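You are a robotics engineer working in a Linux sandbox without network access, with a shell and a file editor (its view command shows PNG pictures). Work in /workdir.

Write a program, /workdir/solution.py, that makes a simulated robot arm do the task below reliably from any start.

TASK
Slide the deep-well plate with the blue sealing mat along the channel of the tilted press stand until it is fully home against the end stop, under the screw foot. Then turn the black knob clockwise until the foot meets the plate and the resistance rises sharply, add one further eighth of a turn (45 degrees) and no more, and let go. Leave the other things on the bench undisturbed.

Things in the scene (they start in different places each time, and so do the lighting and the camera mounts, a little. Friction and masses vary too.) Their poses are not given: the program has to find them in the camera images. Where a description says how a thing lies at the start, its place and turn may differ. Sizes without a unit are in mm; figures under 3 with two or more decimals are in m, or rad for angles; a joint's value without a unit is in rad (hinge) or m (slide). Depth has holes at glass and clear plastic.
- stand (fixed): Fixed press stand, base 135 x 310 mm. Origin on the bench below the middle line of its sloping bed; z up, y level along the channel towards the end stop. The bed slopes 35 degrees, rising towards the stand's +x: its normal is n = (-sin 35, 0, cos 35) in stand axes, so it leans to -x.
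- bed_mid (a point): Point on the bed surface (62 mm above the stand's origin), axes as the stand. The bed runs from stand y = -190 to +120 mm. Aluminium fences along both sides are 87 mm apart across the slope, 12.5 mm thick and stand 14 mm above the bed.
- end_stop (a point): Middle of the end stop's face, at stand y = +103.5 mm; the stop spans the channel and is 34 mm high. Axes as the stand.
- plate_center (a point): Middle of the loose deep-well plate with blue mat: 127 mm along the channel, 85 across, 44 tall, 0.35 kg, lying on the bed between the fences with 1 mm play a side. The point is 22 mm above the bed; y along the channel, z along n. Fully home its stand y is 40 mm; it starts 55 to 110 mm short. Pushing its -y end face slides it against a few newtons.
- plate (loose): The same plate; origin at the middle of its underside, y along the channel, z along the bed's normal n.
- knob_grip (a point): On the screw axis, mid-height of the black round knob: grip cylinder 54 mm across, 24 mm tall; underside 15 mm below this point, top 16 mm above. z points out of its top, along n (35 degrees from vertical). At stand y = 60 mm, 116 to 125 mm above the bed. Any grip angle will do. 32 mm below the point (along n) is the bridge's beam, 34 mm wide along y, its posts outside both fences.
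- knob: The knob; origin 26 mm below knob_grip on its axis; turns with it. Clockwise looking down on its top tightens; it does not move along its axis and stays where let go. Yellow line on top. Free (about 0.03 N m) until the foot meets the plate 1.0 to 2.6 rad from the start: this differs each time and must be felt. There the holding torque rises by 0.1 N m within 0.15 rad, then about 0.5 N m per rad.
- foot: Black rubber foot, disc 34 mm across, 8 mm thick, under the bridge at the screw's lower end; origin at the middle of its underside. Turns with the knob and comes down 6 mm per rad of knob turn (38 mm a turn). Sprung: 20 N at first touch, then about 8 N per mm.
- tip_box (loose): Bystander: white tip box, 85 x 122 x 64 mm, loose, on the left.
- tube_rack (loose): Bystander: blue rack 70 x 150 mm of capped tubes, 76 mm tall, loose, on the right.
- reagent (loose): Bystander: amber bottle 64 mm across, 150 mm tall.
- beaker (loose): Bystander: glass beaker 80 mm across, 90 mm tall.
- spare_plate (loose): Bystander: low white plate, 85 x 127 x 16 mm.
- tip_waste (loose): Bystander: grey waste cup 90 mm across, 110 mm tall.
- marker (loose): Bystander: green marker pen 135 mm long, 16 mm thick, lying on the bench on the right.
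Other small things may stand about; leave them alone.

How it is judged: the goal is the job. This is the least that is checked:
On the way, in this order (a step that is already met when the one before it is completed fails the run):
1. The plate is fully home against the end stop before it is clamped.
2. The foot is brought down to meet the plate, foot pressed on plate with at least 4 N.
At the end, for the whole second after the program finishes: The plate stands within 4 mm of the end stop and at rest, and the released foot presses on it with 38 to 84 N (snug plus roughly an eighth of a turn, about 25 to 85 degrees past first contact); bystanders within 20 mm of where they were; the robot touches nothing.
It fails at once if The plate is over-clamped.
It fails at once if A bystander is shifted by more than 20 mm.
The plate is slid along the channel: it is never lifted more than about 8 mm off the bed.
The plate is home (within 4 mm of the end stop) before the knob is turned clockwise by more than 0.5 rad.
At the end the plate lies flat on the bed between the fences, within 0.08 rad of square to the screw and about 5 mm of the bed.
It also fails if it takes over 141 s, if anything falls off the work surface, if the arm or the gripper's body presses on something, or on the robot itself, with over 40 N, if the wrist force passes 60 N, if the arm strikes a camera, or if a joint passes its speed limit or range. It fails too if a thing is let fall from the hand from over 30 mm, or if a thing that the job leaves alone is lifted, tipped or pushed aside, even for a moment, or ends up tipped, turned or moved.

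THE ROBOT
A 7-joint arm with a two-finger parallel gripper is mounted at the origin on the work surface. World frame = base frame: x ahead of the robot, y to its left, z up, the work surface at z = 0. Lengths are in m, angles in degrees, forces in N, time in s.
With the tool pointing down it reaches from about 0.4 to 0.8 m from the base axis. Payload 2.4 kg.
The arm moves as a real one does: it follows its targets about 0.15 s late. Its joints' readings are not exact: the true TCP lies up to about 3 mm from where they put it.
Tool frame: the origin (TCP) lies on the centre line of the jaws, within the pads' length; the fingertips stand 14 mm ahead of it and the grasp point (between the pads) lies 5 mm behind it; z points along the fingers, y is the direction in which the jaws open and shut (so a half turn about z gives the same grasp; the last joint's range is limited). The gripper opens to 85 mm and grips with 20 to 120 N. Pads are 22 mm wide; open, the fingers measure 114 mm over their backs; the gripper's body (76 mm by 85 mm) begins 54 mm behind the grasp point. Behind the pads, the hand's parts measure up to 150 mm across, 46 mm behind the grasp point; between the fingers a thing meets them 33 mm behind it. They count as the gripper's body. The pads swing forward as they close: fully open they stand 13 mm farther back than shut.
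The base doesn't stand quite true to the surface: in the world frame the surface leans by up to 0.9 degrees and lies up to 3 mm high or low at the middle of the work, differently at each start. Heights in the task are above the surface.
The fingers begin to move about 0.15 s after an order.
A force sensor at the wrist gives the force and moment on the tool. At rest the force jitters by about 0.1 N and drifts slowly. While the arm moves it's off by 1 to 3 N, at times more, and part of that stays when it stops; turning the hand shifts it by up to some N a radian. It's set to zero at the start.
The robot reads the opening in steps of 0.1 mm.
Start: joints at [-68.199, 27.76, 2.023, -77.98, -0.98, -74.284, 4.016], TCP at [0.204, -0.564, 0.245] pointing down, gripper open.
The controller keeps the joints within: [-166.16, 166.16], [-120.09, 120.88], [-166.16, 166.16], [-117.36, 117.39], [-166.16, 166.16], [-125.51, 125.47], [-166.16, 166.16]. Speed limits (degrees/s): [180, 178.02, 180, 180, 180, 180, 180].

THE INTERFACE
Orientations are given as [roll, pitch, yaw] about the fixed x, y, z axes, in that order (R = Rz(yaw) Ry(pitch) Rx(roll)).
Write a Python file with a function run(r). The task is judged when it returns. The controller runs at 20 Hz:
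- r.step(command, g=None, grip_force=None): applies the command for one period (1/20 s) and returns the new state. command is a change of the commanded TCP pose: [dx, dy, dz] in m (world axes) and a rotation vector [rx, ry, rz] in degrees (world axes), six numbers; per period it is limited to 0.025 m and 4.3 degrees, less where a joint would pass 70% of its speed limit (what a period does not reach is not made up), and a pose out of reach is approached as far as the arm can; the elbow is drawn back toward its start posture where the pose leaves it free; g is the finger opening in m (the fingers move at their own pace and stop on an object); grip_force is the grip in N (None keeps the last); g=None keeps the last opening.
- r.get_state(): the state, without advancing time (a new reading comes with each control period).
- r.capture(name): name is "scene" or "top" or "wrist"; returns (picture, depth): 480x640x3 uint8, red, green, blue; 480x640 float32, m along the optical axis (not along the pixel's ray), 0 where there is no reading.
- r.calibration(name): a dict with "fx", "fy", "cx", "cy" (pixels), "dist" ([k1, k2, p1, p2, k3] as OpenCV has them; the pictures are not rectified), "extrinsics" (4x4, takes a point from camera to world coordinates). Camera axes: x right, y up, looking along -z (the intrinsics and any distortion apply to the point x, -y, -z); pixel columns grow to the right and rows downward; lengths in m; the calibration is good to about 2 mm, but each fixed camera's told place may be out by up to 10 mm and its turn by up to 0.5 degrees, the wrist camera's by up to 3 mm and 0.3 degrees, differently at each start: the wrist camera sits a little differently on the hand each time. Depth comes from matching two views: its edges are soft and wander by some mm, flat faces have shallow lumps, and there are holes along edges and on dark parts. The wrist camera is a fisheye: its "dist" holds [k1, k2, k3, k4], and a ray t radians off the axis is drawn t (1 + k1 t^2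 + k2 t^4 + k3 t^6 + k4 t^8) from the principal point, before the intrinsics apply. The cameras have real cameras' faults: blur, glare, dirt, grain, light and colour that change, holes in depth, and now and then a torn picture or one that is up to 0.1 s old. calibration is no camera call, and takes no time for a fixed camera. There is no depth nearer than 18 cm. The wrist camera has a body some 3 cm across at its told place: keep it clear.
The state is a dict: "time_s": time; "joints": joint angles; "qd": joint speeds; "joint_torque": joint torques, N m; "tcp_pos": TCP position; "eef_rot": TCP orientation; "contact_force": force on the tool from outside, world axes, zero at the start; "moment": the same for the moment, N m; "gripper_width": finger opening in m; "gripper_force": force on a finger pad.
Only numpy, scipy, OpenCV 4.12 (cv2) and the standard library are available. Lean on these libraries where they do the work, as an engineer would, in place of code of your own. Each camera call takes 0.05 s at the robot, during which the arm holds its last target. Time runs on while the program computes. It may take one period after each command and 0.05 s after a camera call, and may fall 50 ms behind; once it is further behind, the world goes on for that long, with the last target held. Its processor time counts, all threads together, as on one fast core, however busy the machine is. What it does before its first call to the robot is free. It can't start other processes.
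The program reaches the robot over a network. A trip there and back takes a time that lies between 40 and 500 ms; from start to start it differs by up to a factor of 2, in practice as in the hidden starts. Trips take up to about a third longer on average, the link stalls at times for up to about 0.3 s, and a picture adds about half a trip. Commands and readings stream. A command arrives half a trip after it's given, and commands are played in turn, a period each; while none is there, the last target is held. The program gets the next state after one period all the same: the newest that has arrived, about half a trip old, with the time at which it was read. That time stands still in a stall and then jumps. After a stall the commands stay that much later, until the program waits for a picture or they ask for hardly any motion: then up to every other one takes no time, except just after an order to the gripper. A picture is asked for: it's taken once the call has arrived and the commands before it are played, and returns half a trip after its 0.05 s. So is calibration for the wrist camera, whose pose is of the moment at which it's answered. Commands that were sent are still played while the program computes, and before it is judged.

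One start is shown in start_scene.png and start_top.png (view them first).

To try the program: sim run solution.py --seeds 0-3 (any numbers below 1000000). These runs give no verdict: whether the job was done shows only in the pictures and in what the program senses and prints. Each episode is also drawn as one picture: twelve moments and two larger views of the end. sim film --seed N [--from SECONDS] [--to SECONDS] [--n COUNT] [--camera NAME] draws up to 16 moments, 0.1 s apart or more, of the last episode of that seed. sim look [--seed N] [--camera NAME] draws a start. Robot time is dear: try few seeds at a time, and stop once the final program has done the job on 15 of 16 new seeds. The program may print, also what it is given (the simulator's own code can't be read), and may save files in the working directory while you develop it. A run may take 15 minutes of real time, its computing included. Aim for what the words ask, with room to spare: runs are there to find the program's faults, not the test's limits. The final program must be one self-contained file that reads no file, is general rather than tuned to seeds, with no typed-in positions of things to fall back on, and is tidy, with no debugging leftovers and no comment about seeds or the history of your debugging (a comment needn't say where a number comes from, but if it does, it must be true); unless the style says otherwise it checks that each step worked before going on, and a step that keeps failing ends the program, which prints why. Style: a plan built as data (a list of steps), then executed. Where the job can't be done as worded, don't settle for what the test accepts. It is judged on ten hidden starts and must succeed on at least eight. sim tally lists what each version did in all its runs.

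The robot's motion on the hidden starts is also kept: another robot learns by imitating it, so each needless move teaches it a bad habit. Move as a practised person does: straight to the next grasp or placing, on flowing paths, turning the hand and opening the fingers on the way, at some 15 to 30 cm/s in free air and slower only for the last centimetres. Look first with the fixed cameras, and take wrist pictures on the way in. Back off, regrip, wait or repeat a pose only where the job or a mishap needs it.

View /workdir/start_scene.png

View /workdir/start_top.png

```bash
cd /workdir; ls -la; sim --help; sim run --help; sim look --help; sim film --help; nproc; python3 -V
```

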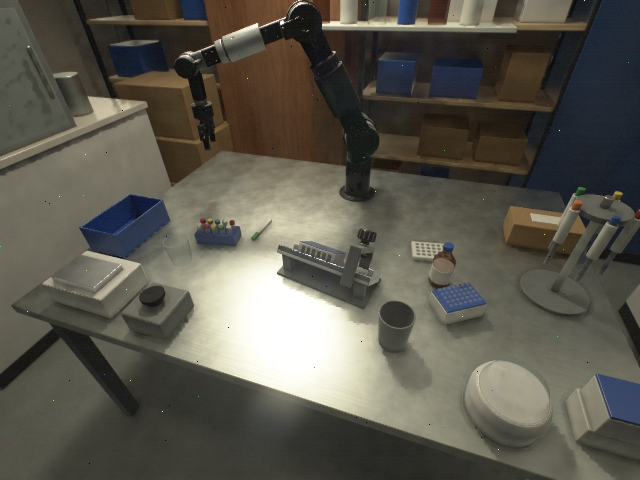

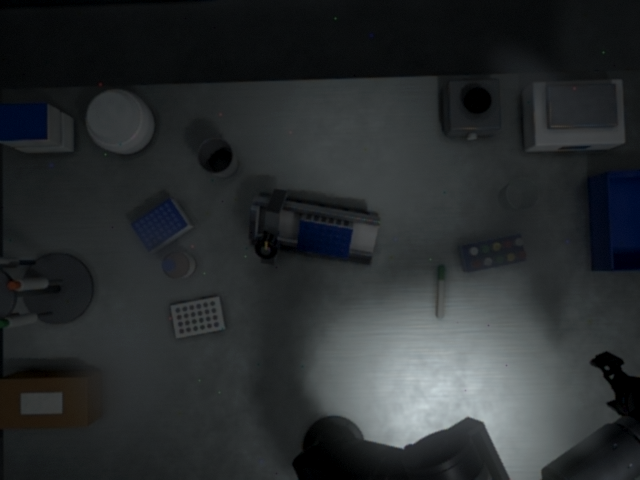

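```text
total 700
drwxr-xr-x  3 agent agent   4096 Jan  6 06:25 .
drwxr-xr-x 23 root  root    4096 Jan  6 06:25 ..
drwxr-xr-x  2 agent agent   4096 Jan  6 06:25 pics
-rw-r--r--  1 agent agent 407324 Jan  1  1970 start_scene.png
-rw-r--r--  1 agent agent 292379 Jan  1  1970 start_top.png
usage: sim [-h] {run,look,film,tally} ...

positional arguments:
  {run,look,film,tally}

options:
  -h, --help            show this help message and exit
usage: sim run [-h] [--seeds SEEDS] [--film] program

positional arguments:
  program

options:
  -h, --help     show this help message and exit
  --seeds SEEDS
  --film
usage: sim look [-h] [--seed SEED] [--camera CAMERA]

options:
  -h, --help       show this help message and exit
  --seed SEED
  --camera CAMERA
usage: sim film [-h] [--seed SEED] [--from START] [--to STOP] [--n N]
                [--camera CAMERA]

options:
  -h, --help       show this help message and exit
  --seed SEED
  --from START
  --to STOP
  --n N
  --camera CAMERA
4
Python 3.13.15
```

```bash
cd /workdir; mkdir -p dev data; cat > dev/grab.py <<'E'
import numpy as np, pickle, time, os
def run(r):
    out={}
    s=r.get_state(); print(s)
    for n in ("top","scene","wrist"):
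        out[n]=[r.capture(n) for _ in range(3)]
        out[n+"_cal"]=r.calibration(n)
        print(n,out[n+"_cal"], r.get_state()["time_s"])
    out["state"]=r.get_state()
    k=len([f for f in os.listdir("/workdir/data") if f.startswith("g")])
    pickle.dump(out,open("/workdir/data/g%d_%d.pkl"%(k,time.time()*1000%100000),"wb"))
E
time sim run dev/grab.py --seeds 0-3; ls data pics; sim look --seed 0 --camera wrist
```

```text
seed 0: ran (8.75 s)
  peaks (forces smoothed over 0.04 s; joint_speed as a share of its limit): {'wrist_N': 0.02, 'joint_speed': 0.0}
  printed:
    {'time_s': 0.0, 'joints': array([-68.19870377,  27.81788533,   2.02669365, -77.98254821,
            -0.97459653, -74.28459013,   4.01663235]), 'qd': array([-0.16741165, -0.06294509, -0.13416461,  0.01197992,  0.06955384,
            0.24055868,  0.02583816]), 'joint_torque': array([-1.79515752e-01, -3.48279918e+01, -1.53880781e+00,  1.66799026e+01,
           -6.25782613e-01,  2.19873280e-02,  3.46274328e-02]), 'tcp_pos': array([ 0.2039844 , -0.56418725,  0.24462553]), 'eef_rot': array([-1.79996962e+02,  6.83991857e-02, -7.01226586e+01]), 'contact_force': array([0., 0., 0.]), 'moment': array([-0.0042465 , -0.00274679, -0.00638741]), 'gripper_force': 0.0, 'gripper_width': 0.085396}
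    top {'fx': 537.22, 'fy': 537.22, 'cx': 319.5, 'cy': 239.5, 'dist': array([0., 0., 0., 0., 0.]), 'extrinsics': array([[-0.01020126,  0.99816765, -0.05964289,  0.45636027],
           [-0.99992497, -0.01058734, -0.0061608 , -0.00143047],
           [-0.00678097,  0.05957557,  0.99820077,  1.36941112],
           [ 0.        ,  0.        ,  0.        ,  1.        ]])} 2.0333
    scene {'fx': 332.17777777777775, 'fy': 332.17777777777775, 'cx': 319.5, 'cy': 239.5, 'dist': array([ 0.001 , -0.0002,  0.    ,  0.    ,  0.    ]), 'extrinsics': array([[-0.31945812, -0.61442446,  0.72140771,  1.26031338],
           [ 0.94742209, -0.2218656 ,  0.23057978,  0.26053271],
           [ 0.0183817 ,  0.75713819,  0.65299608,  0.79466997],
           [ 0.        ,  0.        ,  0.        ,  1.        ]])} 4.375
    wrist {'fx': 152.5, 'fy': 152.2, 'cx': 320.5, 'cy': 237.15, 'dist': array([ 0.1013, -0.0175,  0.    ,  0.    ]), 'extrinsics': array([[-9.40096984e-01,  3.26523352e-01,  9.79804143e-02,
             2.35397220e-01],
           [-3.40906985e-01, -9.00180428e-01, -2.71030670e-01,
            -6.31572246e-01],
           [-2.97791749e-04, -2.88197323e-01,  9.57570997e-01,
             3.72780924e-01],
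           [ 0.00000000e+00,  0.00000000e+00,  0.00000000e+00,
             1.00000000e+00]])} 7.225
seed 1: ran (9.72 s)
  peaks (forces smoothed over 0.04 s; joint_speed as a share of its limit): {'wrist_N': 0.02, 'joint_speed': 0.0}
  printed:
    {'time_s': 0.0, 'joints': array([-68.20070549,  27.8182139 ,   2.02595997, -78.02908693,
            -0.97482521, -74.2840182 ,   4.01637999]), 'qd': array([-0.14328244, -0.00992202,  0.17559805,  0.12918245,  0.09413404,
            0.09550962,  0.05784834]), 'joint_torque': array([ 3.69036224e-01, -3.49158785e+01, -1.30501392e+00,  1.43040846e+01,
           -5.60588358e-01,  2.49929177e-02,  3.40180878e-02]), 'tcp_pos': array([ 0.20382941, -0.56389156,  0.24430534]), 'eef_rot': array([ 1.79999490e+02,  1.14564789e-01, -7.01242324e+01]), 'contact_force': array([0., 0., 0.]), 'moment': array([ 0.00630316, -0.01442133,  0.0042667 ]), 'gripper_force': 0.0, 'gripper_width': 0.085396}
    top {'fx': 537.22, 'fy': 537.22, 'cx': 319.5, 'cy': 239.5, 'dist': array([0., 0., 0., 0., 0.]), 'extrinsics': array([[-0.02039807,  0.99822583, -0.05593845,  0.44988175],
           [-0.99978787, -0.02052562, -0.00170657,  0.02290649],
           [-0.00285171,  0.05589177,  0.99843276,  1.38623571],
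           [ 0.        ,  0.        ,  0.        ,  1.        ]])} 2.2917
    scene {'fx': 332.17777777777775, 'fy': 332.17777777777775, 'cx': 319.5, 'cy': 239.5, 'dist': array([ 0.001 , -0.0002,  0.    ,  0.    ,  0.    ]), 'extrinsics': array([[-0.28577508, -0.59985138,  0.74733589,  1.27427575],
           [ 0.95823988, -0.18736612,  0.21603304,  0.24526858],
           [ 0.01043771,  0.77786391,  0.62834608,  0.7398731 ],
           [ 0.        ,  0.        ,  0.        ,  1.        ]])} 5.0333
    wrist {'fx': 152.5, 'fy': 152.2, 'cx': 320.5, 'cy': 237.15, 'dist': array([ 0.1013, -0.0175,  0.    ,  0.    ]), 'extrinsics': array([[-9.40107244e-01,  3.26394809e-01,  9.83097076e-02,
             2.35278473e-01],
           [-3.40878739e-01, -8.99963782e-01, -2.71784613e-01,
            -6.31358095e-01],
           [-2.33910639e-04, -2.89018373e-01,  9.57323522e-01,
             3.72377751e-01],
           [ 0.00000000e+00,  0.00000000e+00,  0.00000000e+00,
             1.00000000e+00]])} 8.1417
seed 2: ran (8.24 s)
  peaks (forces smoothed over 0.04 s; joint_speed as a share of its limit): {'wrist_N': 0.02, 'joint_speed': 0.0}
  printed:
    {'time_s': 0.0, 'joints': array([-68.19791254,  27.81797007,   2.02672612, -77.98255541,
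            -0.97463646, -74.28422326,   4.01645575]), 'qd': array([ 0.09984497,  0.0578966 ,  0.0784647 , -0.09738895,  0.07440245,
            0.05935765,  0.01035484]), 'joint_torque': array([-3.02557727e-01, -3.47974351e+01, -1.62968248e+00,  1.66844765e+01,
           -6.22861978e-01,  2.63324375e-02, -5.95879320e-03]), 'tcp_pos': array([ 0.20399306, -0.56418613,  0.2446246 ]), 'eef_rot': array([-1.79996962e+02,  6.81229128e-02, -7.01216512e+01]), 'contact_force': array([0., 0., 0.]), 'moment': array([ 0.00158743,  0.00828172, -0.00451053]), 'gripper_force': 0.0, 'gripper_width': 0.085396}
    top {'fx': 537.22, 'fy': 537.22, 'cx': 319.5, 'cy': 239.5, 'dist': array([0., 0., 0., 0., 0.]), 'extrinsics': array([[ 0.01149205,  0.99754521, -0.06907595,  0.44375229],
           [-0.99985988,  0.01230464,  0.01134972,  0.02179617],
           [ 0.01217181,  0.06893584,  0.99754684,  1.39603576],
           [ 0.        ,  0.        ,  0.        ,  1.        ]])} 2.0
    scene {'fx': 332.17777777777775, 'fy': 332.17777777777775, 'cx': 319.5, 'cy': 239.5, 'dist': array([ 0.001 , -0.0002,  0.    ,  0.    ,  0.    ]), 'extrinsics': array([[-0.32247687, -0.61391416,  0.72049849,  1.27548476],
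           [ 0.94655545, -0.20396435,  0.24986261,  0.26988075],
           [-0.00643819,  0.76256669,  0.64687758,  0.77507363],
           [ 0.        ,  0.        ,  0.        ,  1.        ]])} 4.1083
    wrist {'fx': 152.5, 'fy': 152.2, 'cx': 320.5, 'cy': 237.15, 'dist': array([ 0.1013, -0.0175,  0.    ,  0.    ]), 'extrinsics': array([[-9.40093422e-01,  3.26533243e-01,  9.79816321e-02,
             2.35407840e-01],
           [-3.40916806e-01, -9.00176538e-01, -2.71031238e-01,
            -6.31569380e-01],
           [-2.99942831e-04, -2.88198269e-01,  9.57570712e-01,
             3.72777455e-01],
           [ 0.00000000e+00,  0.00000000e+00,  0.00000000e+00,
             1.00000000e+00]])} 6.725
seed 3: ran (8.31 s)
  peaks (forces smoothed over 0.04 s; joint_speed as a share of its limit): {'wrist_N': 0.02, 'joint_speed': 0.0}
  printed:
    {'time_s': 0.0, 'joints': array([-68.19705588,  27.76101811,   2.02702667, -77.98278963,
            -0.97418484, -74.28408197,   4.01649669]), 'qd': array([ 0.01501147,  0.08525761, -0.0169774 , -0.06805853, -0.03029918,
           -0.07139272,  0.00569651]), 'joint_torque': array([-7.57198023e-01, -3.92386678e+01, -1.77705285e+00,  1.65918307e+01,
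           -6.40290502e-01,  2.58768010e-02,  4.19032450e-02]), 'tcp_pos': array([ 0.20401436, -0.56420148,  0.24521842]), 'eef_rot': array([-1.79994482e+02,  1.13307005e-02, -7.01206866e+01]), 'contact_force': array([0., 0., 0.]), 'moment': array([-0.00419503, -0.00583184, -0.0089179 ]), 'gripper_force': 0.0, 'gripper_width': 0.085396}
    top {'fx': 537.22, 'fy': 537.22, 'cx': 319.5, 'cy': 239.5, 'dist': array([0., 0., 0., 0., 0.]), 'extrinsics': array([[ 0.02368582,  0.99834607, -0.05238426,  0.44031359],
           [-0.99967164,  0.02313972, -0.01100715,  0.01456406],
           [-0.00977679,  0.05262777,  0.99856634,  1.39114868],
           [ 0.        ,  0.        ,  0.        ,  1.        ]])} 2.0417
    scene {'fx': 332.17777777777775, 'fy': 332.17777777777775, 'cx': 319.5, 'cy': 239.5, 'dist': array([ 0.001 , -0.0002,  0.    ,  0.    ,  0.    ]), 'extrinsics': array([[-0.31403808, -0.62721911,  0.71272454,  1.26706579],
           [ 0.94937369, -0.2008581 ,  0.24154837,  0.25864199],
           [-0.00834725,  0.75249732,  0.65854241,  0.78339047],
           [ 0.        ,  0.        ,  0.        ,  1.        ]])} 4.1667
    wrist {'fx': 152.5, 'fy': 152.2, 'cx': 320.5, 'cy': 237.15, 'dist': array([ 0.1013, -0.0175,  0.    ,  0.    ]), 'extrinsics': array([[-9.40085338e-01,  3.26664791e-01,  9.76200404e-02,
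             2.35381220e-01],
           [-3.40939061e-01, -9.00440558e-01, -2.70124709e-01,
            -6.31466154e-01],
           [-3.39187916e-04, -2.87222763e-01,  9.57863753e-01,
             3.73463153e-01],
           [ 0.00000000e+00,  0.00000000e+00,  0.00000000e+00,
             1.00000000e+00]])} 6.775
4 run
data:
g0_5041.pkl
g1_5341.pkl
g2_6436.pkl
g3_9310.pkl

pics:
picture: /workdir/pics/look_1.png

real	0m52.211s
user	0m0.065s
sys	0m0.034s
```

```bash
cd /workdir; cat > dev/v.py <<'E'
import pickle,glob,numpy as np,cv2
rows=[]
for f in sorted(glob.glob('data/g*.pkl')):
    d=pickle.load(open(f,'rb'))
    im,dp=d['top'][0]
    a=cv2.resize(im[150:310,220:420],None,fx=3,fy=3,interpolation=cv2.INTER_CUBIC)
    a=np.clip(a*(110/a.mean()),0,255).astype(np.uint8)[...,::-1]
    b=cv2.applyColorMap(np.clip((1.42-dp[150:310,220:420])/0.22*255,0,255).astype(np.uint8),cv2.COLORMAP_TURBO)
    b=cv2.resize(b,None,fx=3,fy=3,interpolation=cv2.INTER_NEAREST)
    im,dp=d['scene'][0]
    c=cv2.resize(im[190:350,230:430],None,fx=3,fy=3,interpolation=cv2.INTER_CUBIC)[...,::-1]
    rows.append(np.hstack([a,b,c]))
cv2.imwrite('pics/a.png',np.vstack(rows))
E
python3 dev/v.py
```

View /workdir/pics/a.png

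View /workdir/pics/look_1.png

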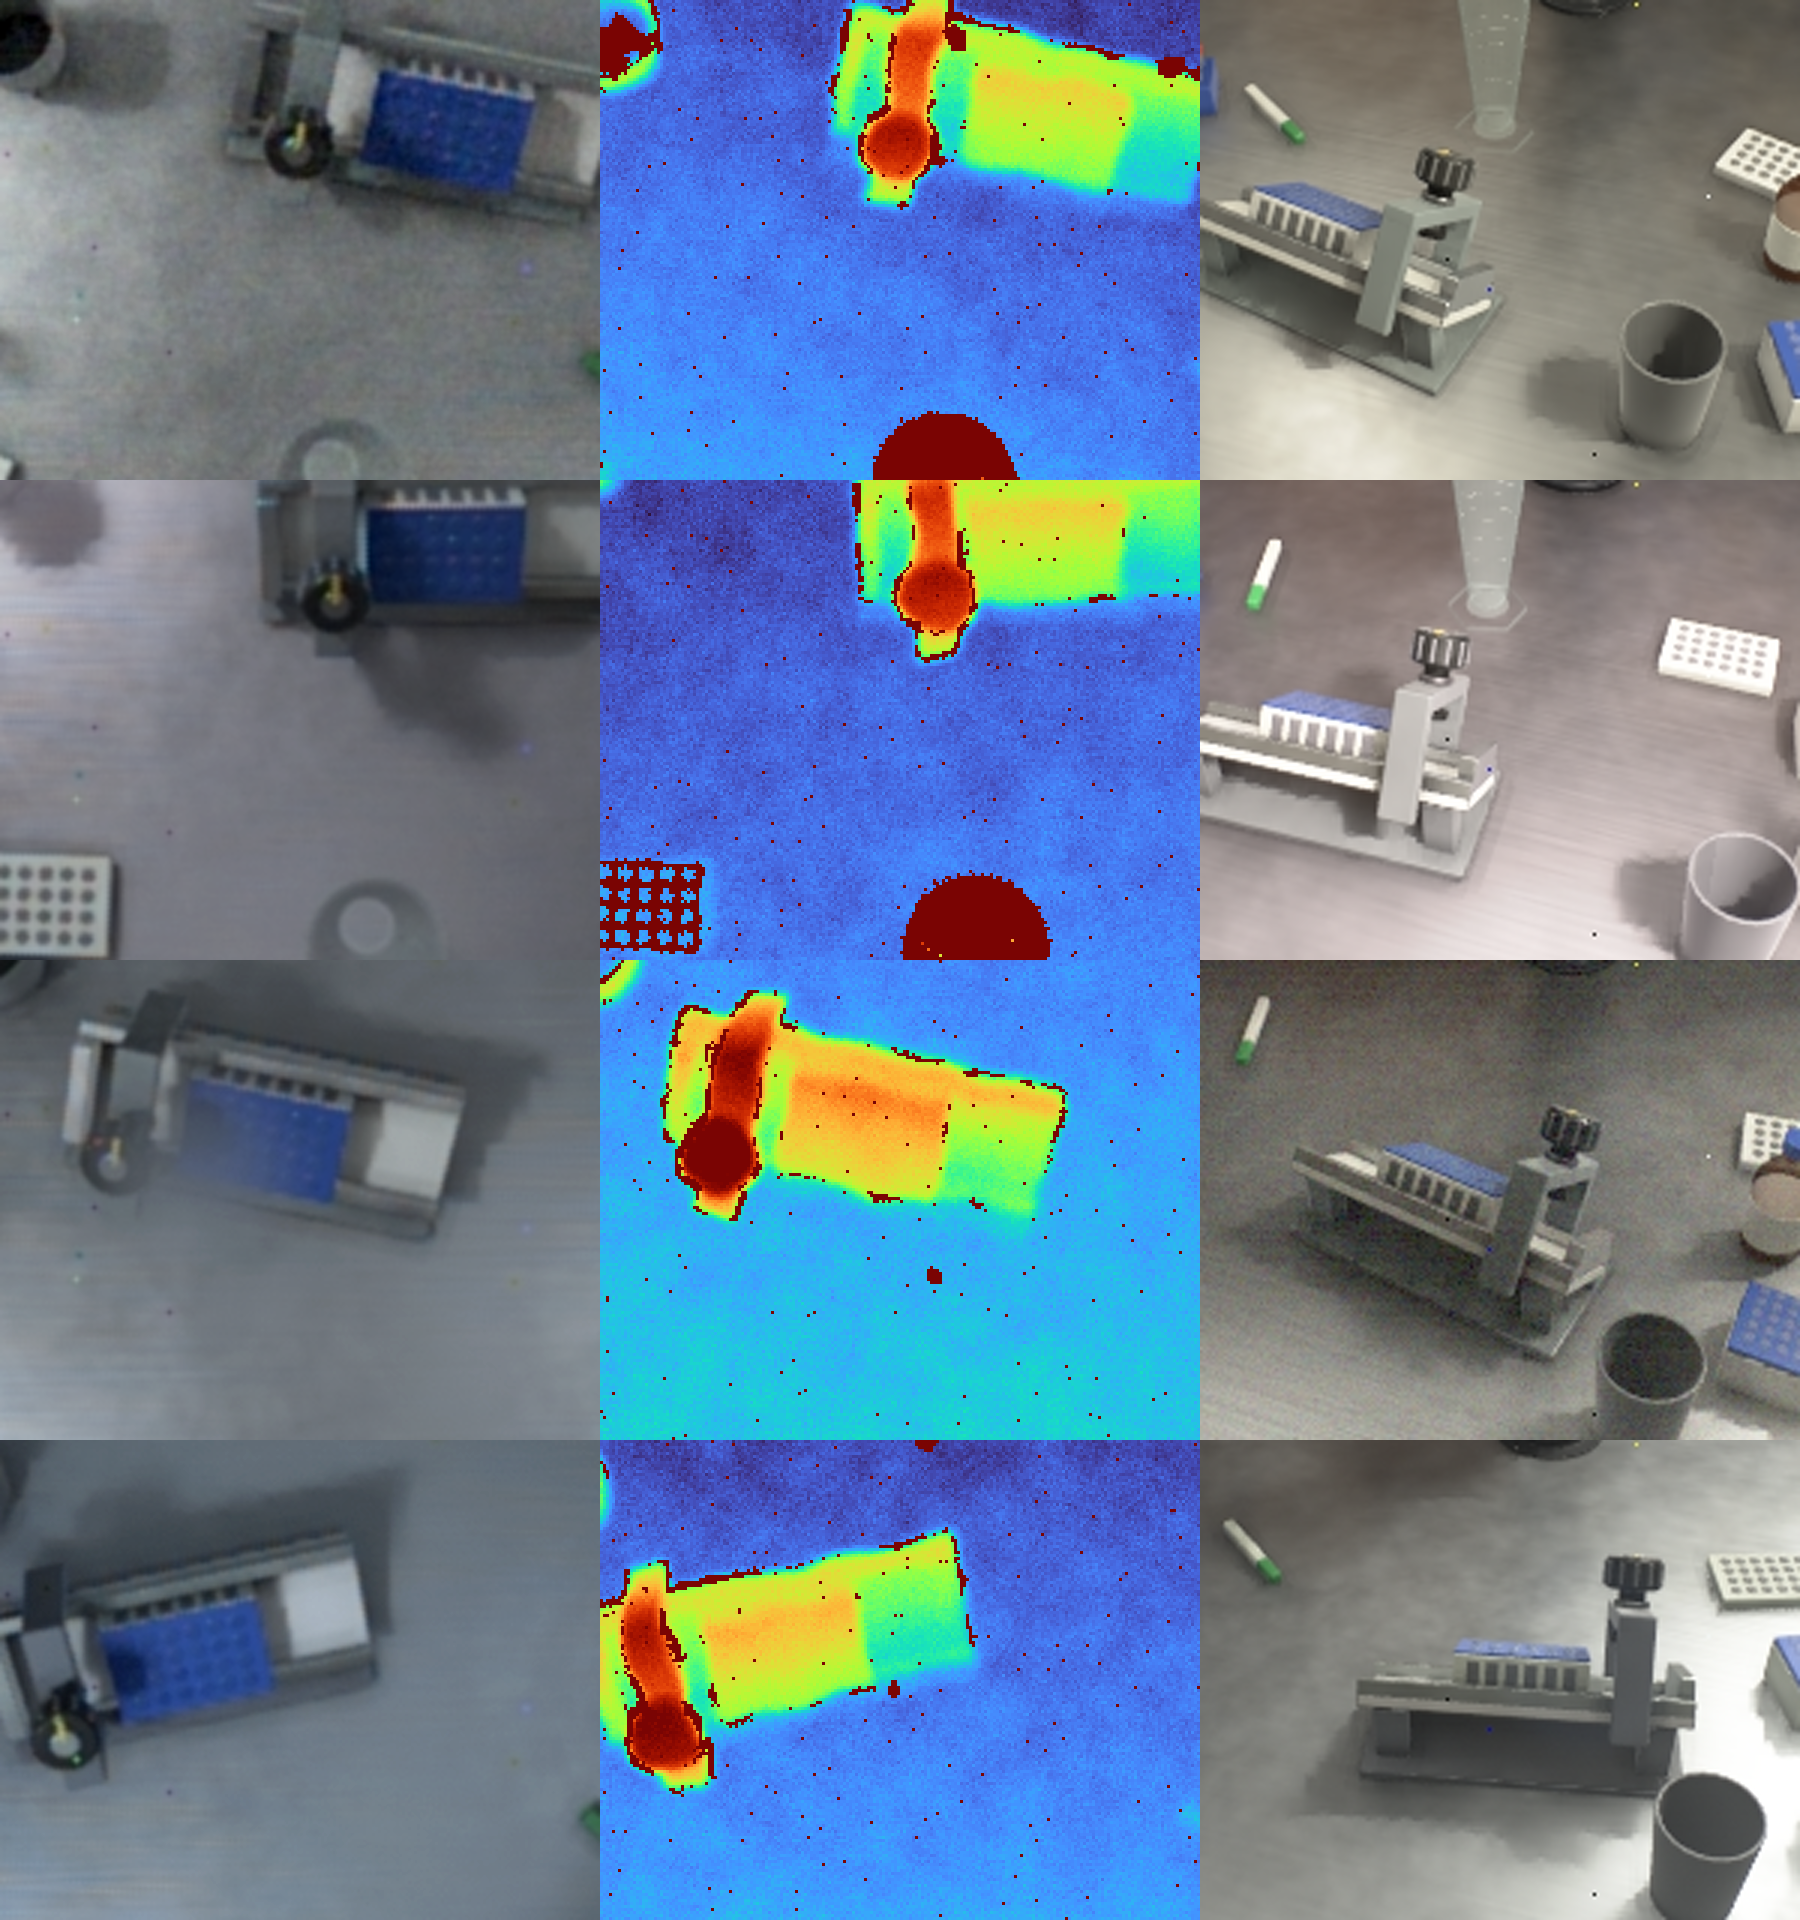

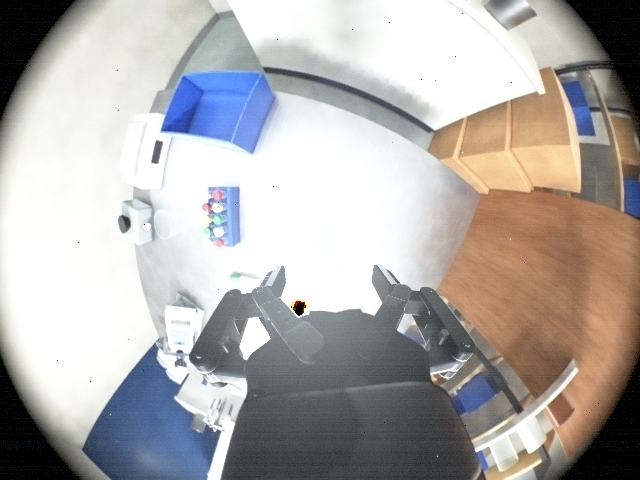

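```bash
cd /workdir; cat > dev/v.py <<'E'
import pickle,glob,numpy as np,cv2
rows=[]
for f in sorted(glob.glob('data/g*.pkl')):
    d=pickle.load(open(f,'rb'))
    im,dp=d['top'][0]
    a=np.clip(im*(110/im.mean()),0,255).astype(np.uint8)[...,::-1]
    c,dp=d['scene'][0]
    b=cv2.applyColorMap(np.clip((2-dp)/1.4*255,0,255).astype(np.uint8),cv2.COLORMAP_TURBO)
    rows.append(np.hstack([a,c[...,::-1],b]))
cv2.imwrite('pics/a.png',np.vstack(rows))
d=pickle.load(open(f,'rb'))
im,dp=d['wrist'][0]
b=cv2.applyColorMap(np.clip((dp)/0.8*255,0,255).astype(np.uint8),cv2.COLORMAP_TURBO)
cv2.imwrite('pics/b.png',np.hstack([im[...,::-1],b]))
E
python3 dev/v.py
```

View /workdir/pics/a.png

View /workdir/pics/b.png

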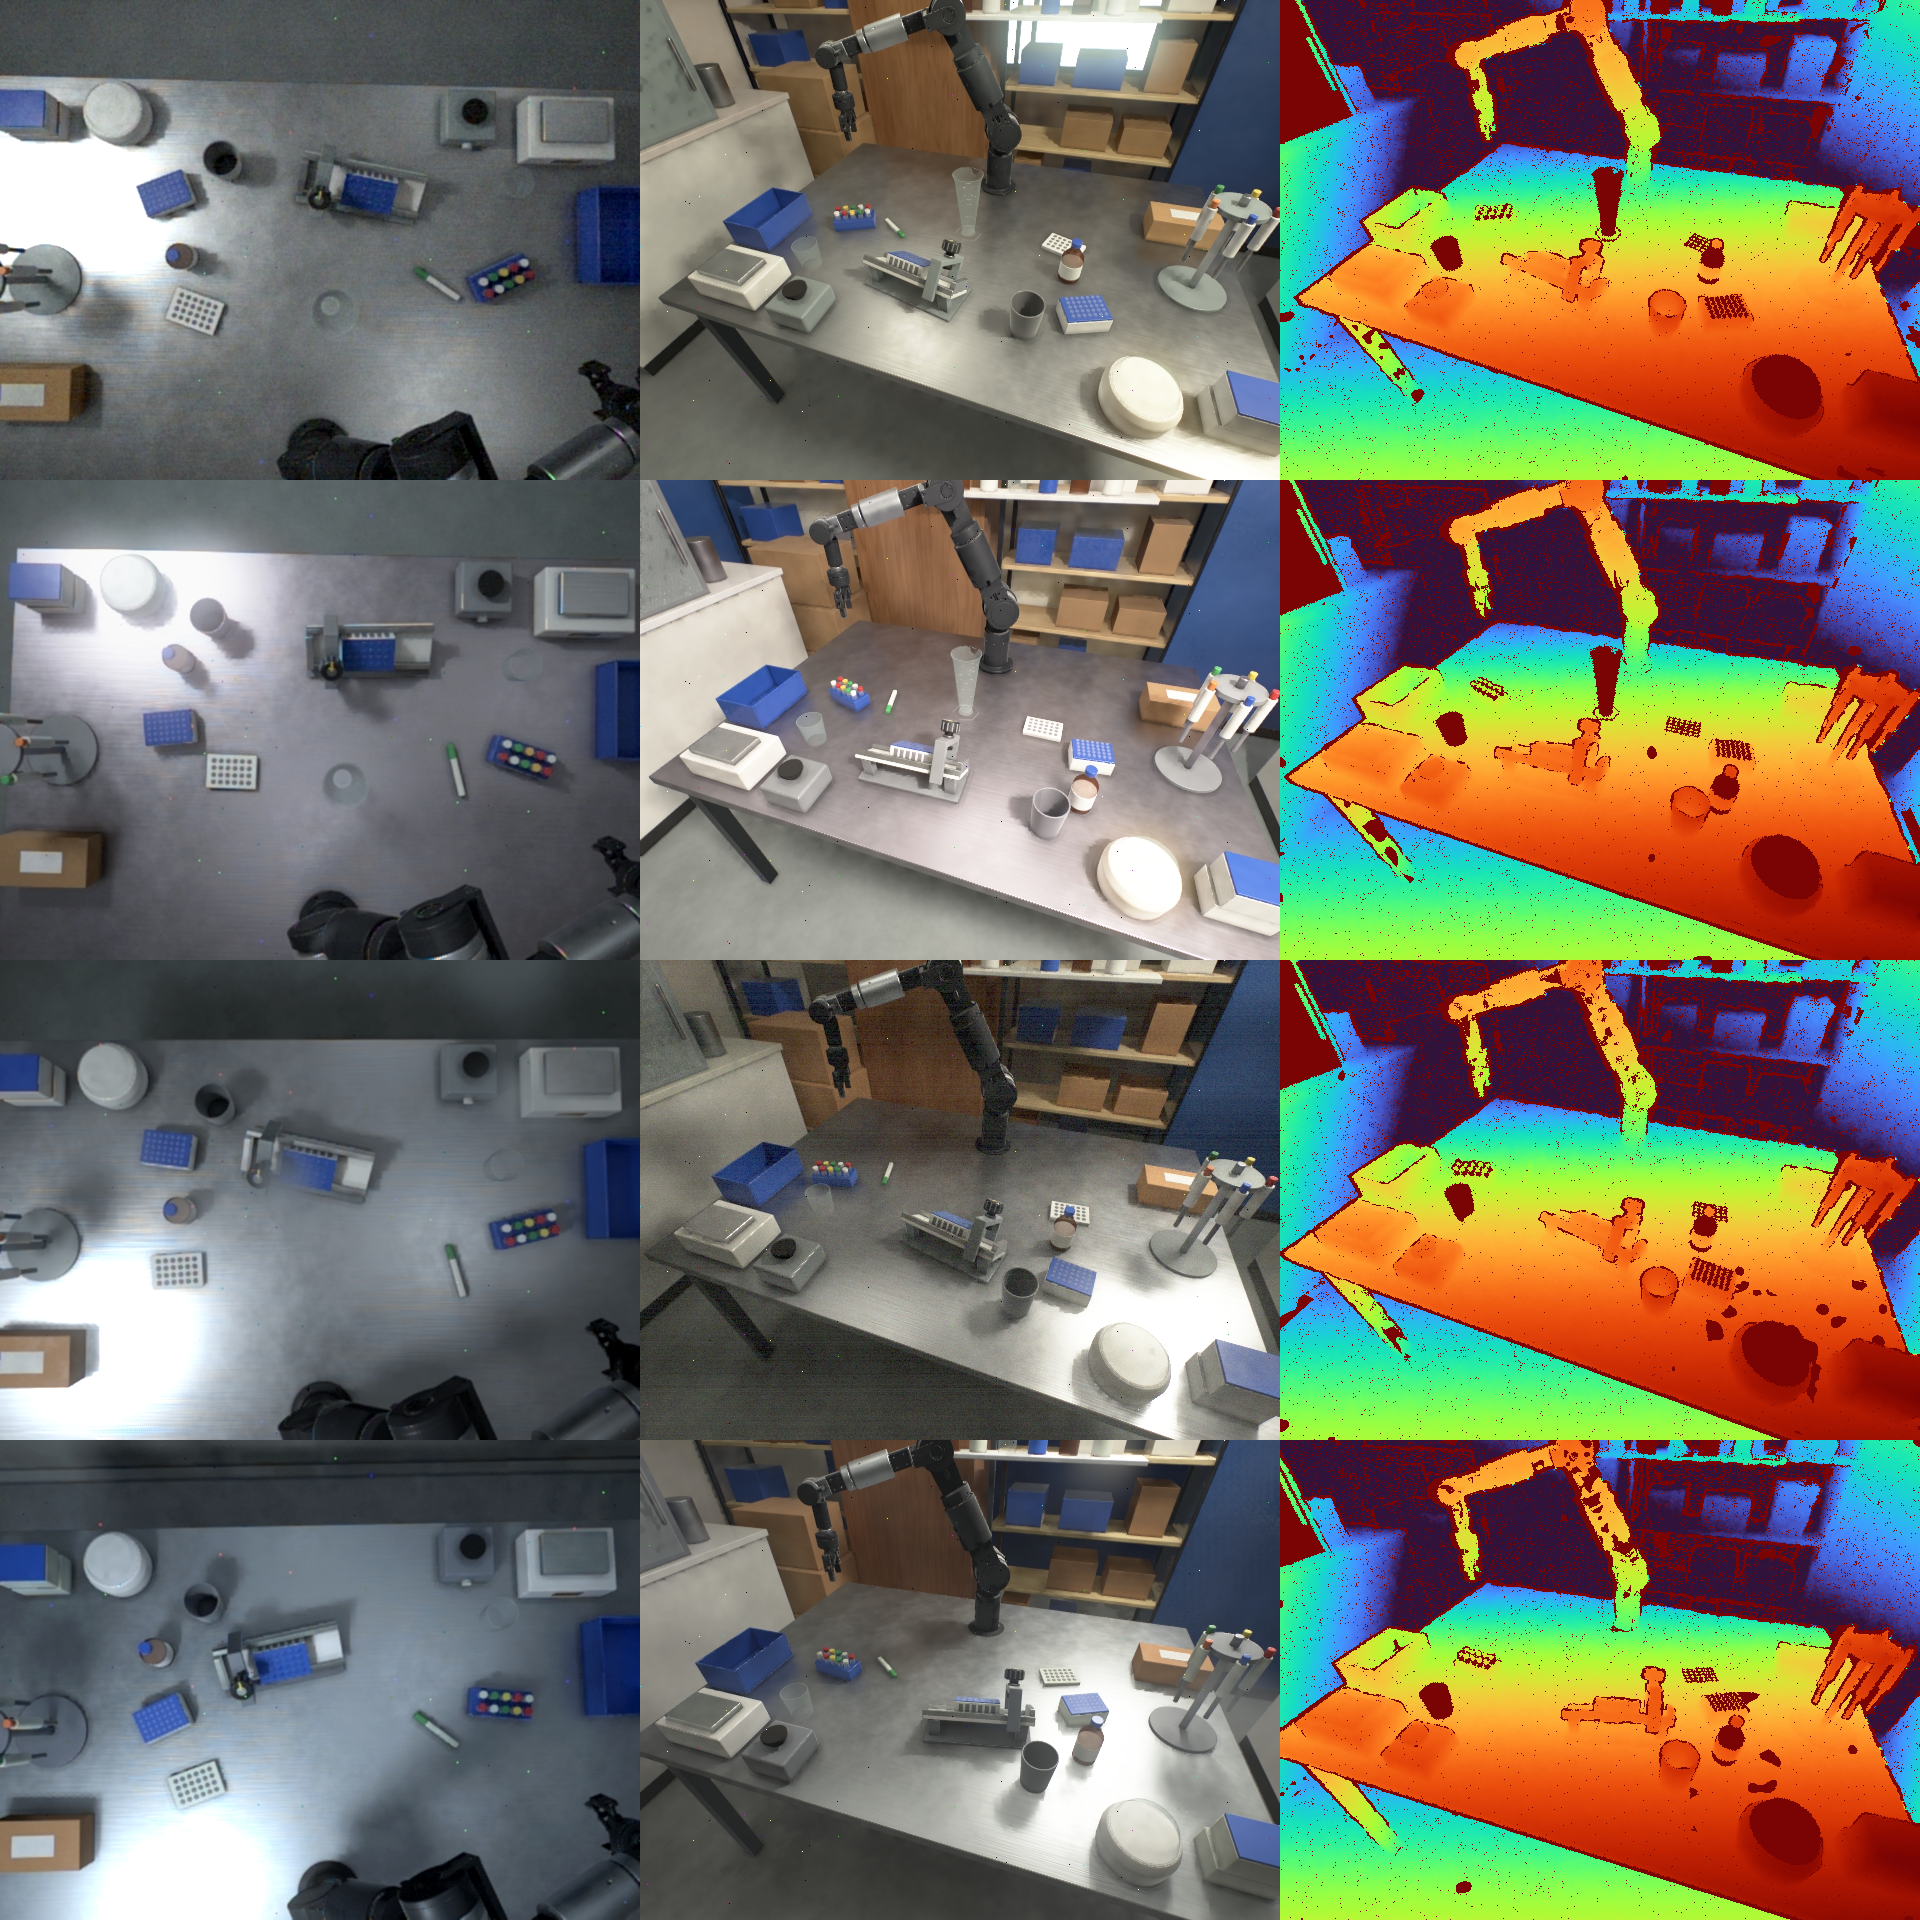

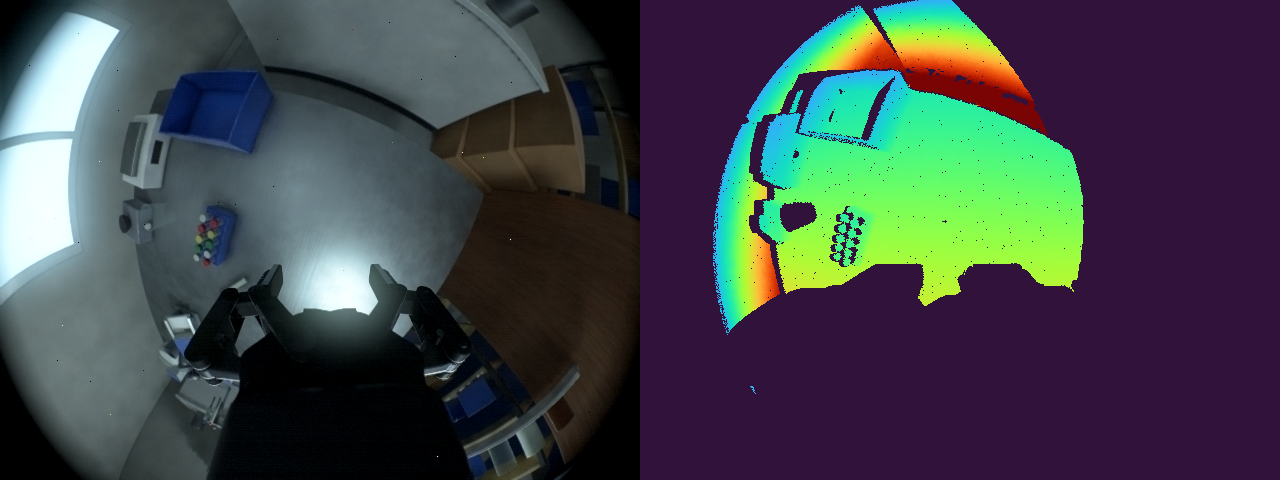

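```bash
cd /workdir; cat > dev/c.py <<'E'
import pickle,glob,numpy as np,cv2
from scipy.spatial.transform import Rotation as Ro
def cloud(dp,cal):
    v,u=np.mgrid[:480,:640]
    P=np.stack([(u-cal['cx'])/cal['fx']*dp,-(v-cal['cy'])/cal['fy']*dp,-dp],-1)
    T=cal['extrinsics']; return P@T[:3,:3].T+T[:3,3]
rows=[]
for f in sorted(glob.glob('data/g*.pkl')):
    d=pickle.load(open(f,'rb'))
    s=d['state']; R=Ro.from_euler('xyz',s['eef_rot'],degrees=True).as_matrix()
    T=np.eye(4);T[:3,:3]=R;T[:3,3]=s['tcp_pos']
    print(np.round(np.linalg.inv(T)@d['wrist_cal']['extrinsics'],4))
    row=[]
    for n in ('top','scene'):
        dp=d[n][0][1];P=cloud(dp,d[n+'_cal'])
        ok=(dp>0)&(P[...,0]>0.25)&(P[...,0]<0.8)&(abs(P[...,1])<0.45)
        Q=P[ok]; m=abs(Q[:,2]-np.median(Q[:,2]))<0.02
        for i in range(4):
            A=np.c_[Q[:,0]-0.6,Q[:,1],np.ones(len(Q))]
            c=np.linalg.lstsq(A[m],Q[m,2],rcond=None)[0]; e=Q[:,2]-A@c; m=abs(e)<0.007
        dd=(d[n][0][1]-d[n][1][1])[ok&(d[n][1][1]>0)]
        print(n,np.round(c,4),e[m].std(), 'frame diff',1.48*np.median(abs(dd)))
        H=np.zeros((275,450))
        np.maximum.at(H,(((0.8-Q[:,0])/0.002).astype(int),((0.45-Q[:,1])/0.002).astype(int)),e+0.02)
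        row.append(cv2.resize(cv2.applyColorMap(np.clip(H/0.22*255,0,255).astype(np.uint8),cv2.COLORMAP_TURBO),None,fx=2,fy=2,interpolation=0))
    rows.append(np.hstack(row))
cv2.imwrite('pics/a.png',np.vstack(rows[:2]))
# glass triangulation
def ray(cal,u,v):
    T=cal['extrinsics'];return T[:3,3],T[:3,:3]@np.array([(u-cal['cx'])/cal['fx'],-(v-cal['cy'])/cal['fy'],-1])
for f,top,rim,base in ((0,(336,311),(967-640,173),(968-640,234)),(1,(345,784-480),(965-640,652-480),(966-640,713-480))):
    d=pickle.load(open(sorted(glob.glob('data/g*.pkl'))[f],'rb'))
    o1,a=ray(d['top_cal'],*top);o2,b=ray(d['scene_cal'],*rim)
    t=np.linalg.lstsq(np.c_[a,-b],o2-o1,rcond=None)[0];print(o1+t[0]*a,o2+t[1]*b, 'rim r',23/537*t[0])
    o2,b=ray(d['scene_cal'],*base);print(o2-b*o2[2]/b[2])
E
python3 dev/c.py
```

View /workdir/pics/a.png

```text
[[ 1.000e-03  9.579e-01  2.871e-01  7.390e-02]
 [ 1.000e+00 -1.000e-03 -0.000e+00 -6.600e-03]
 [ 2.000e-04  2.871e-01 -9.579e-01 -1.282e-01]
 [ 0.000e+00  0.000e+00  0.000e+00  1.000e+00]]
top [0.007  0.0119 0.011 ] 0.0031521701074035575 frame diff 0.004790156
scene [ 0.0024  0.0174 -0.0065] 0.002508546905297 frame diff 0.004421506
[[ 1.000e-03  9.579e-01  2.871e-01  7.390e-02]
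 [ 1.000e+00 -1.000e-03 -0.000e+00 -6.600e-03]
 [ 2.000e-04  2.871e-01 -9.579e-01 -1.282e-01]
 [ 0.000e+00  0.000e+00  0.000e+00  1.000e+00]]
top [ 0.0123 -0.0021  0.0017] 0.003186272313511398 frame diff 0.0048085046
scene [ 0.0175  0.0022 -0.0042] 0.0025789560287098837 frame diff 0.0042792154
[[ 1.000e-03  9.579e-01  2.871e-01  7.390e-02]
 [ 1.000e+00 -1.000e-03 -0.000e+00 -6.600e-03]
 [ 2.000e-04  2.871e-01 -9.579e-01 -1.282e-01]
 [ 0.000e+00  0.000e+00  0.000e+00  1.000e+00]]
top [-0.0007  0.0102  0.0036] 0.0031598370444006246 frame diff 0.0046416903
scene [-0.0062  0.0145  0.0093] 0.002493624762991919 frame diff 0.0043211174
[[ 1.000e-03  9.579e-01  2.871e-01  7.390e-02]
 [ 1.000e+00 -1.000e-03 -0.000e+00 -6.600e-03]
 [ 2.000e-04  2.871e-01 -9.579e-01 -1.282e-01]
 [ 0.000e+00  0.000e+00  0.000e+00  1.000e+00]]
top [-0.0147  0.0063  0.0015] 0.0031769640924879604 frame diff 0.0047161435
scene [-0.0127  0.0028 -0.0049] 0.002487704829661206 frame diff 0.0042521334
[ 0.37150529 -0.0280477   0.24811806] [ 0.36826756 -0.0173418   0.24785698] rim r 0.048855805477161014
[ 0.37274363 -0.00991393  0.        ]
[ 0.36451939 -0.03023718  0.24279303] [ 0.36335321 -0.02640209  0.24272038] rim r 0.048923002165617825
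[ 3.77644544e-01 -1.73793623e-02 -1.11022302e-16]
```

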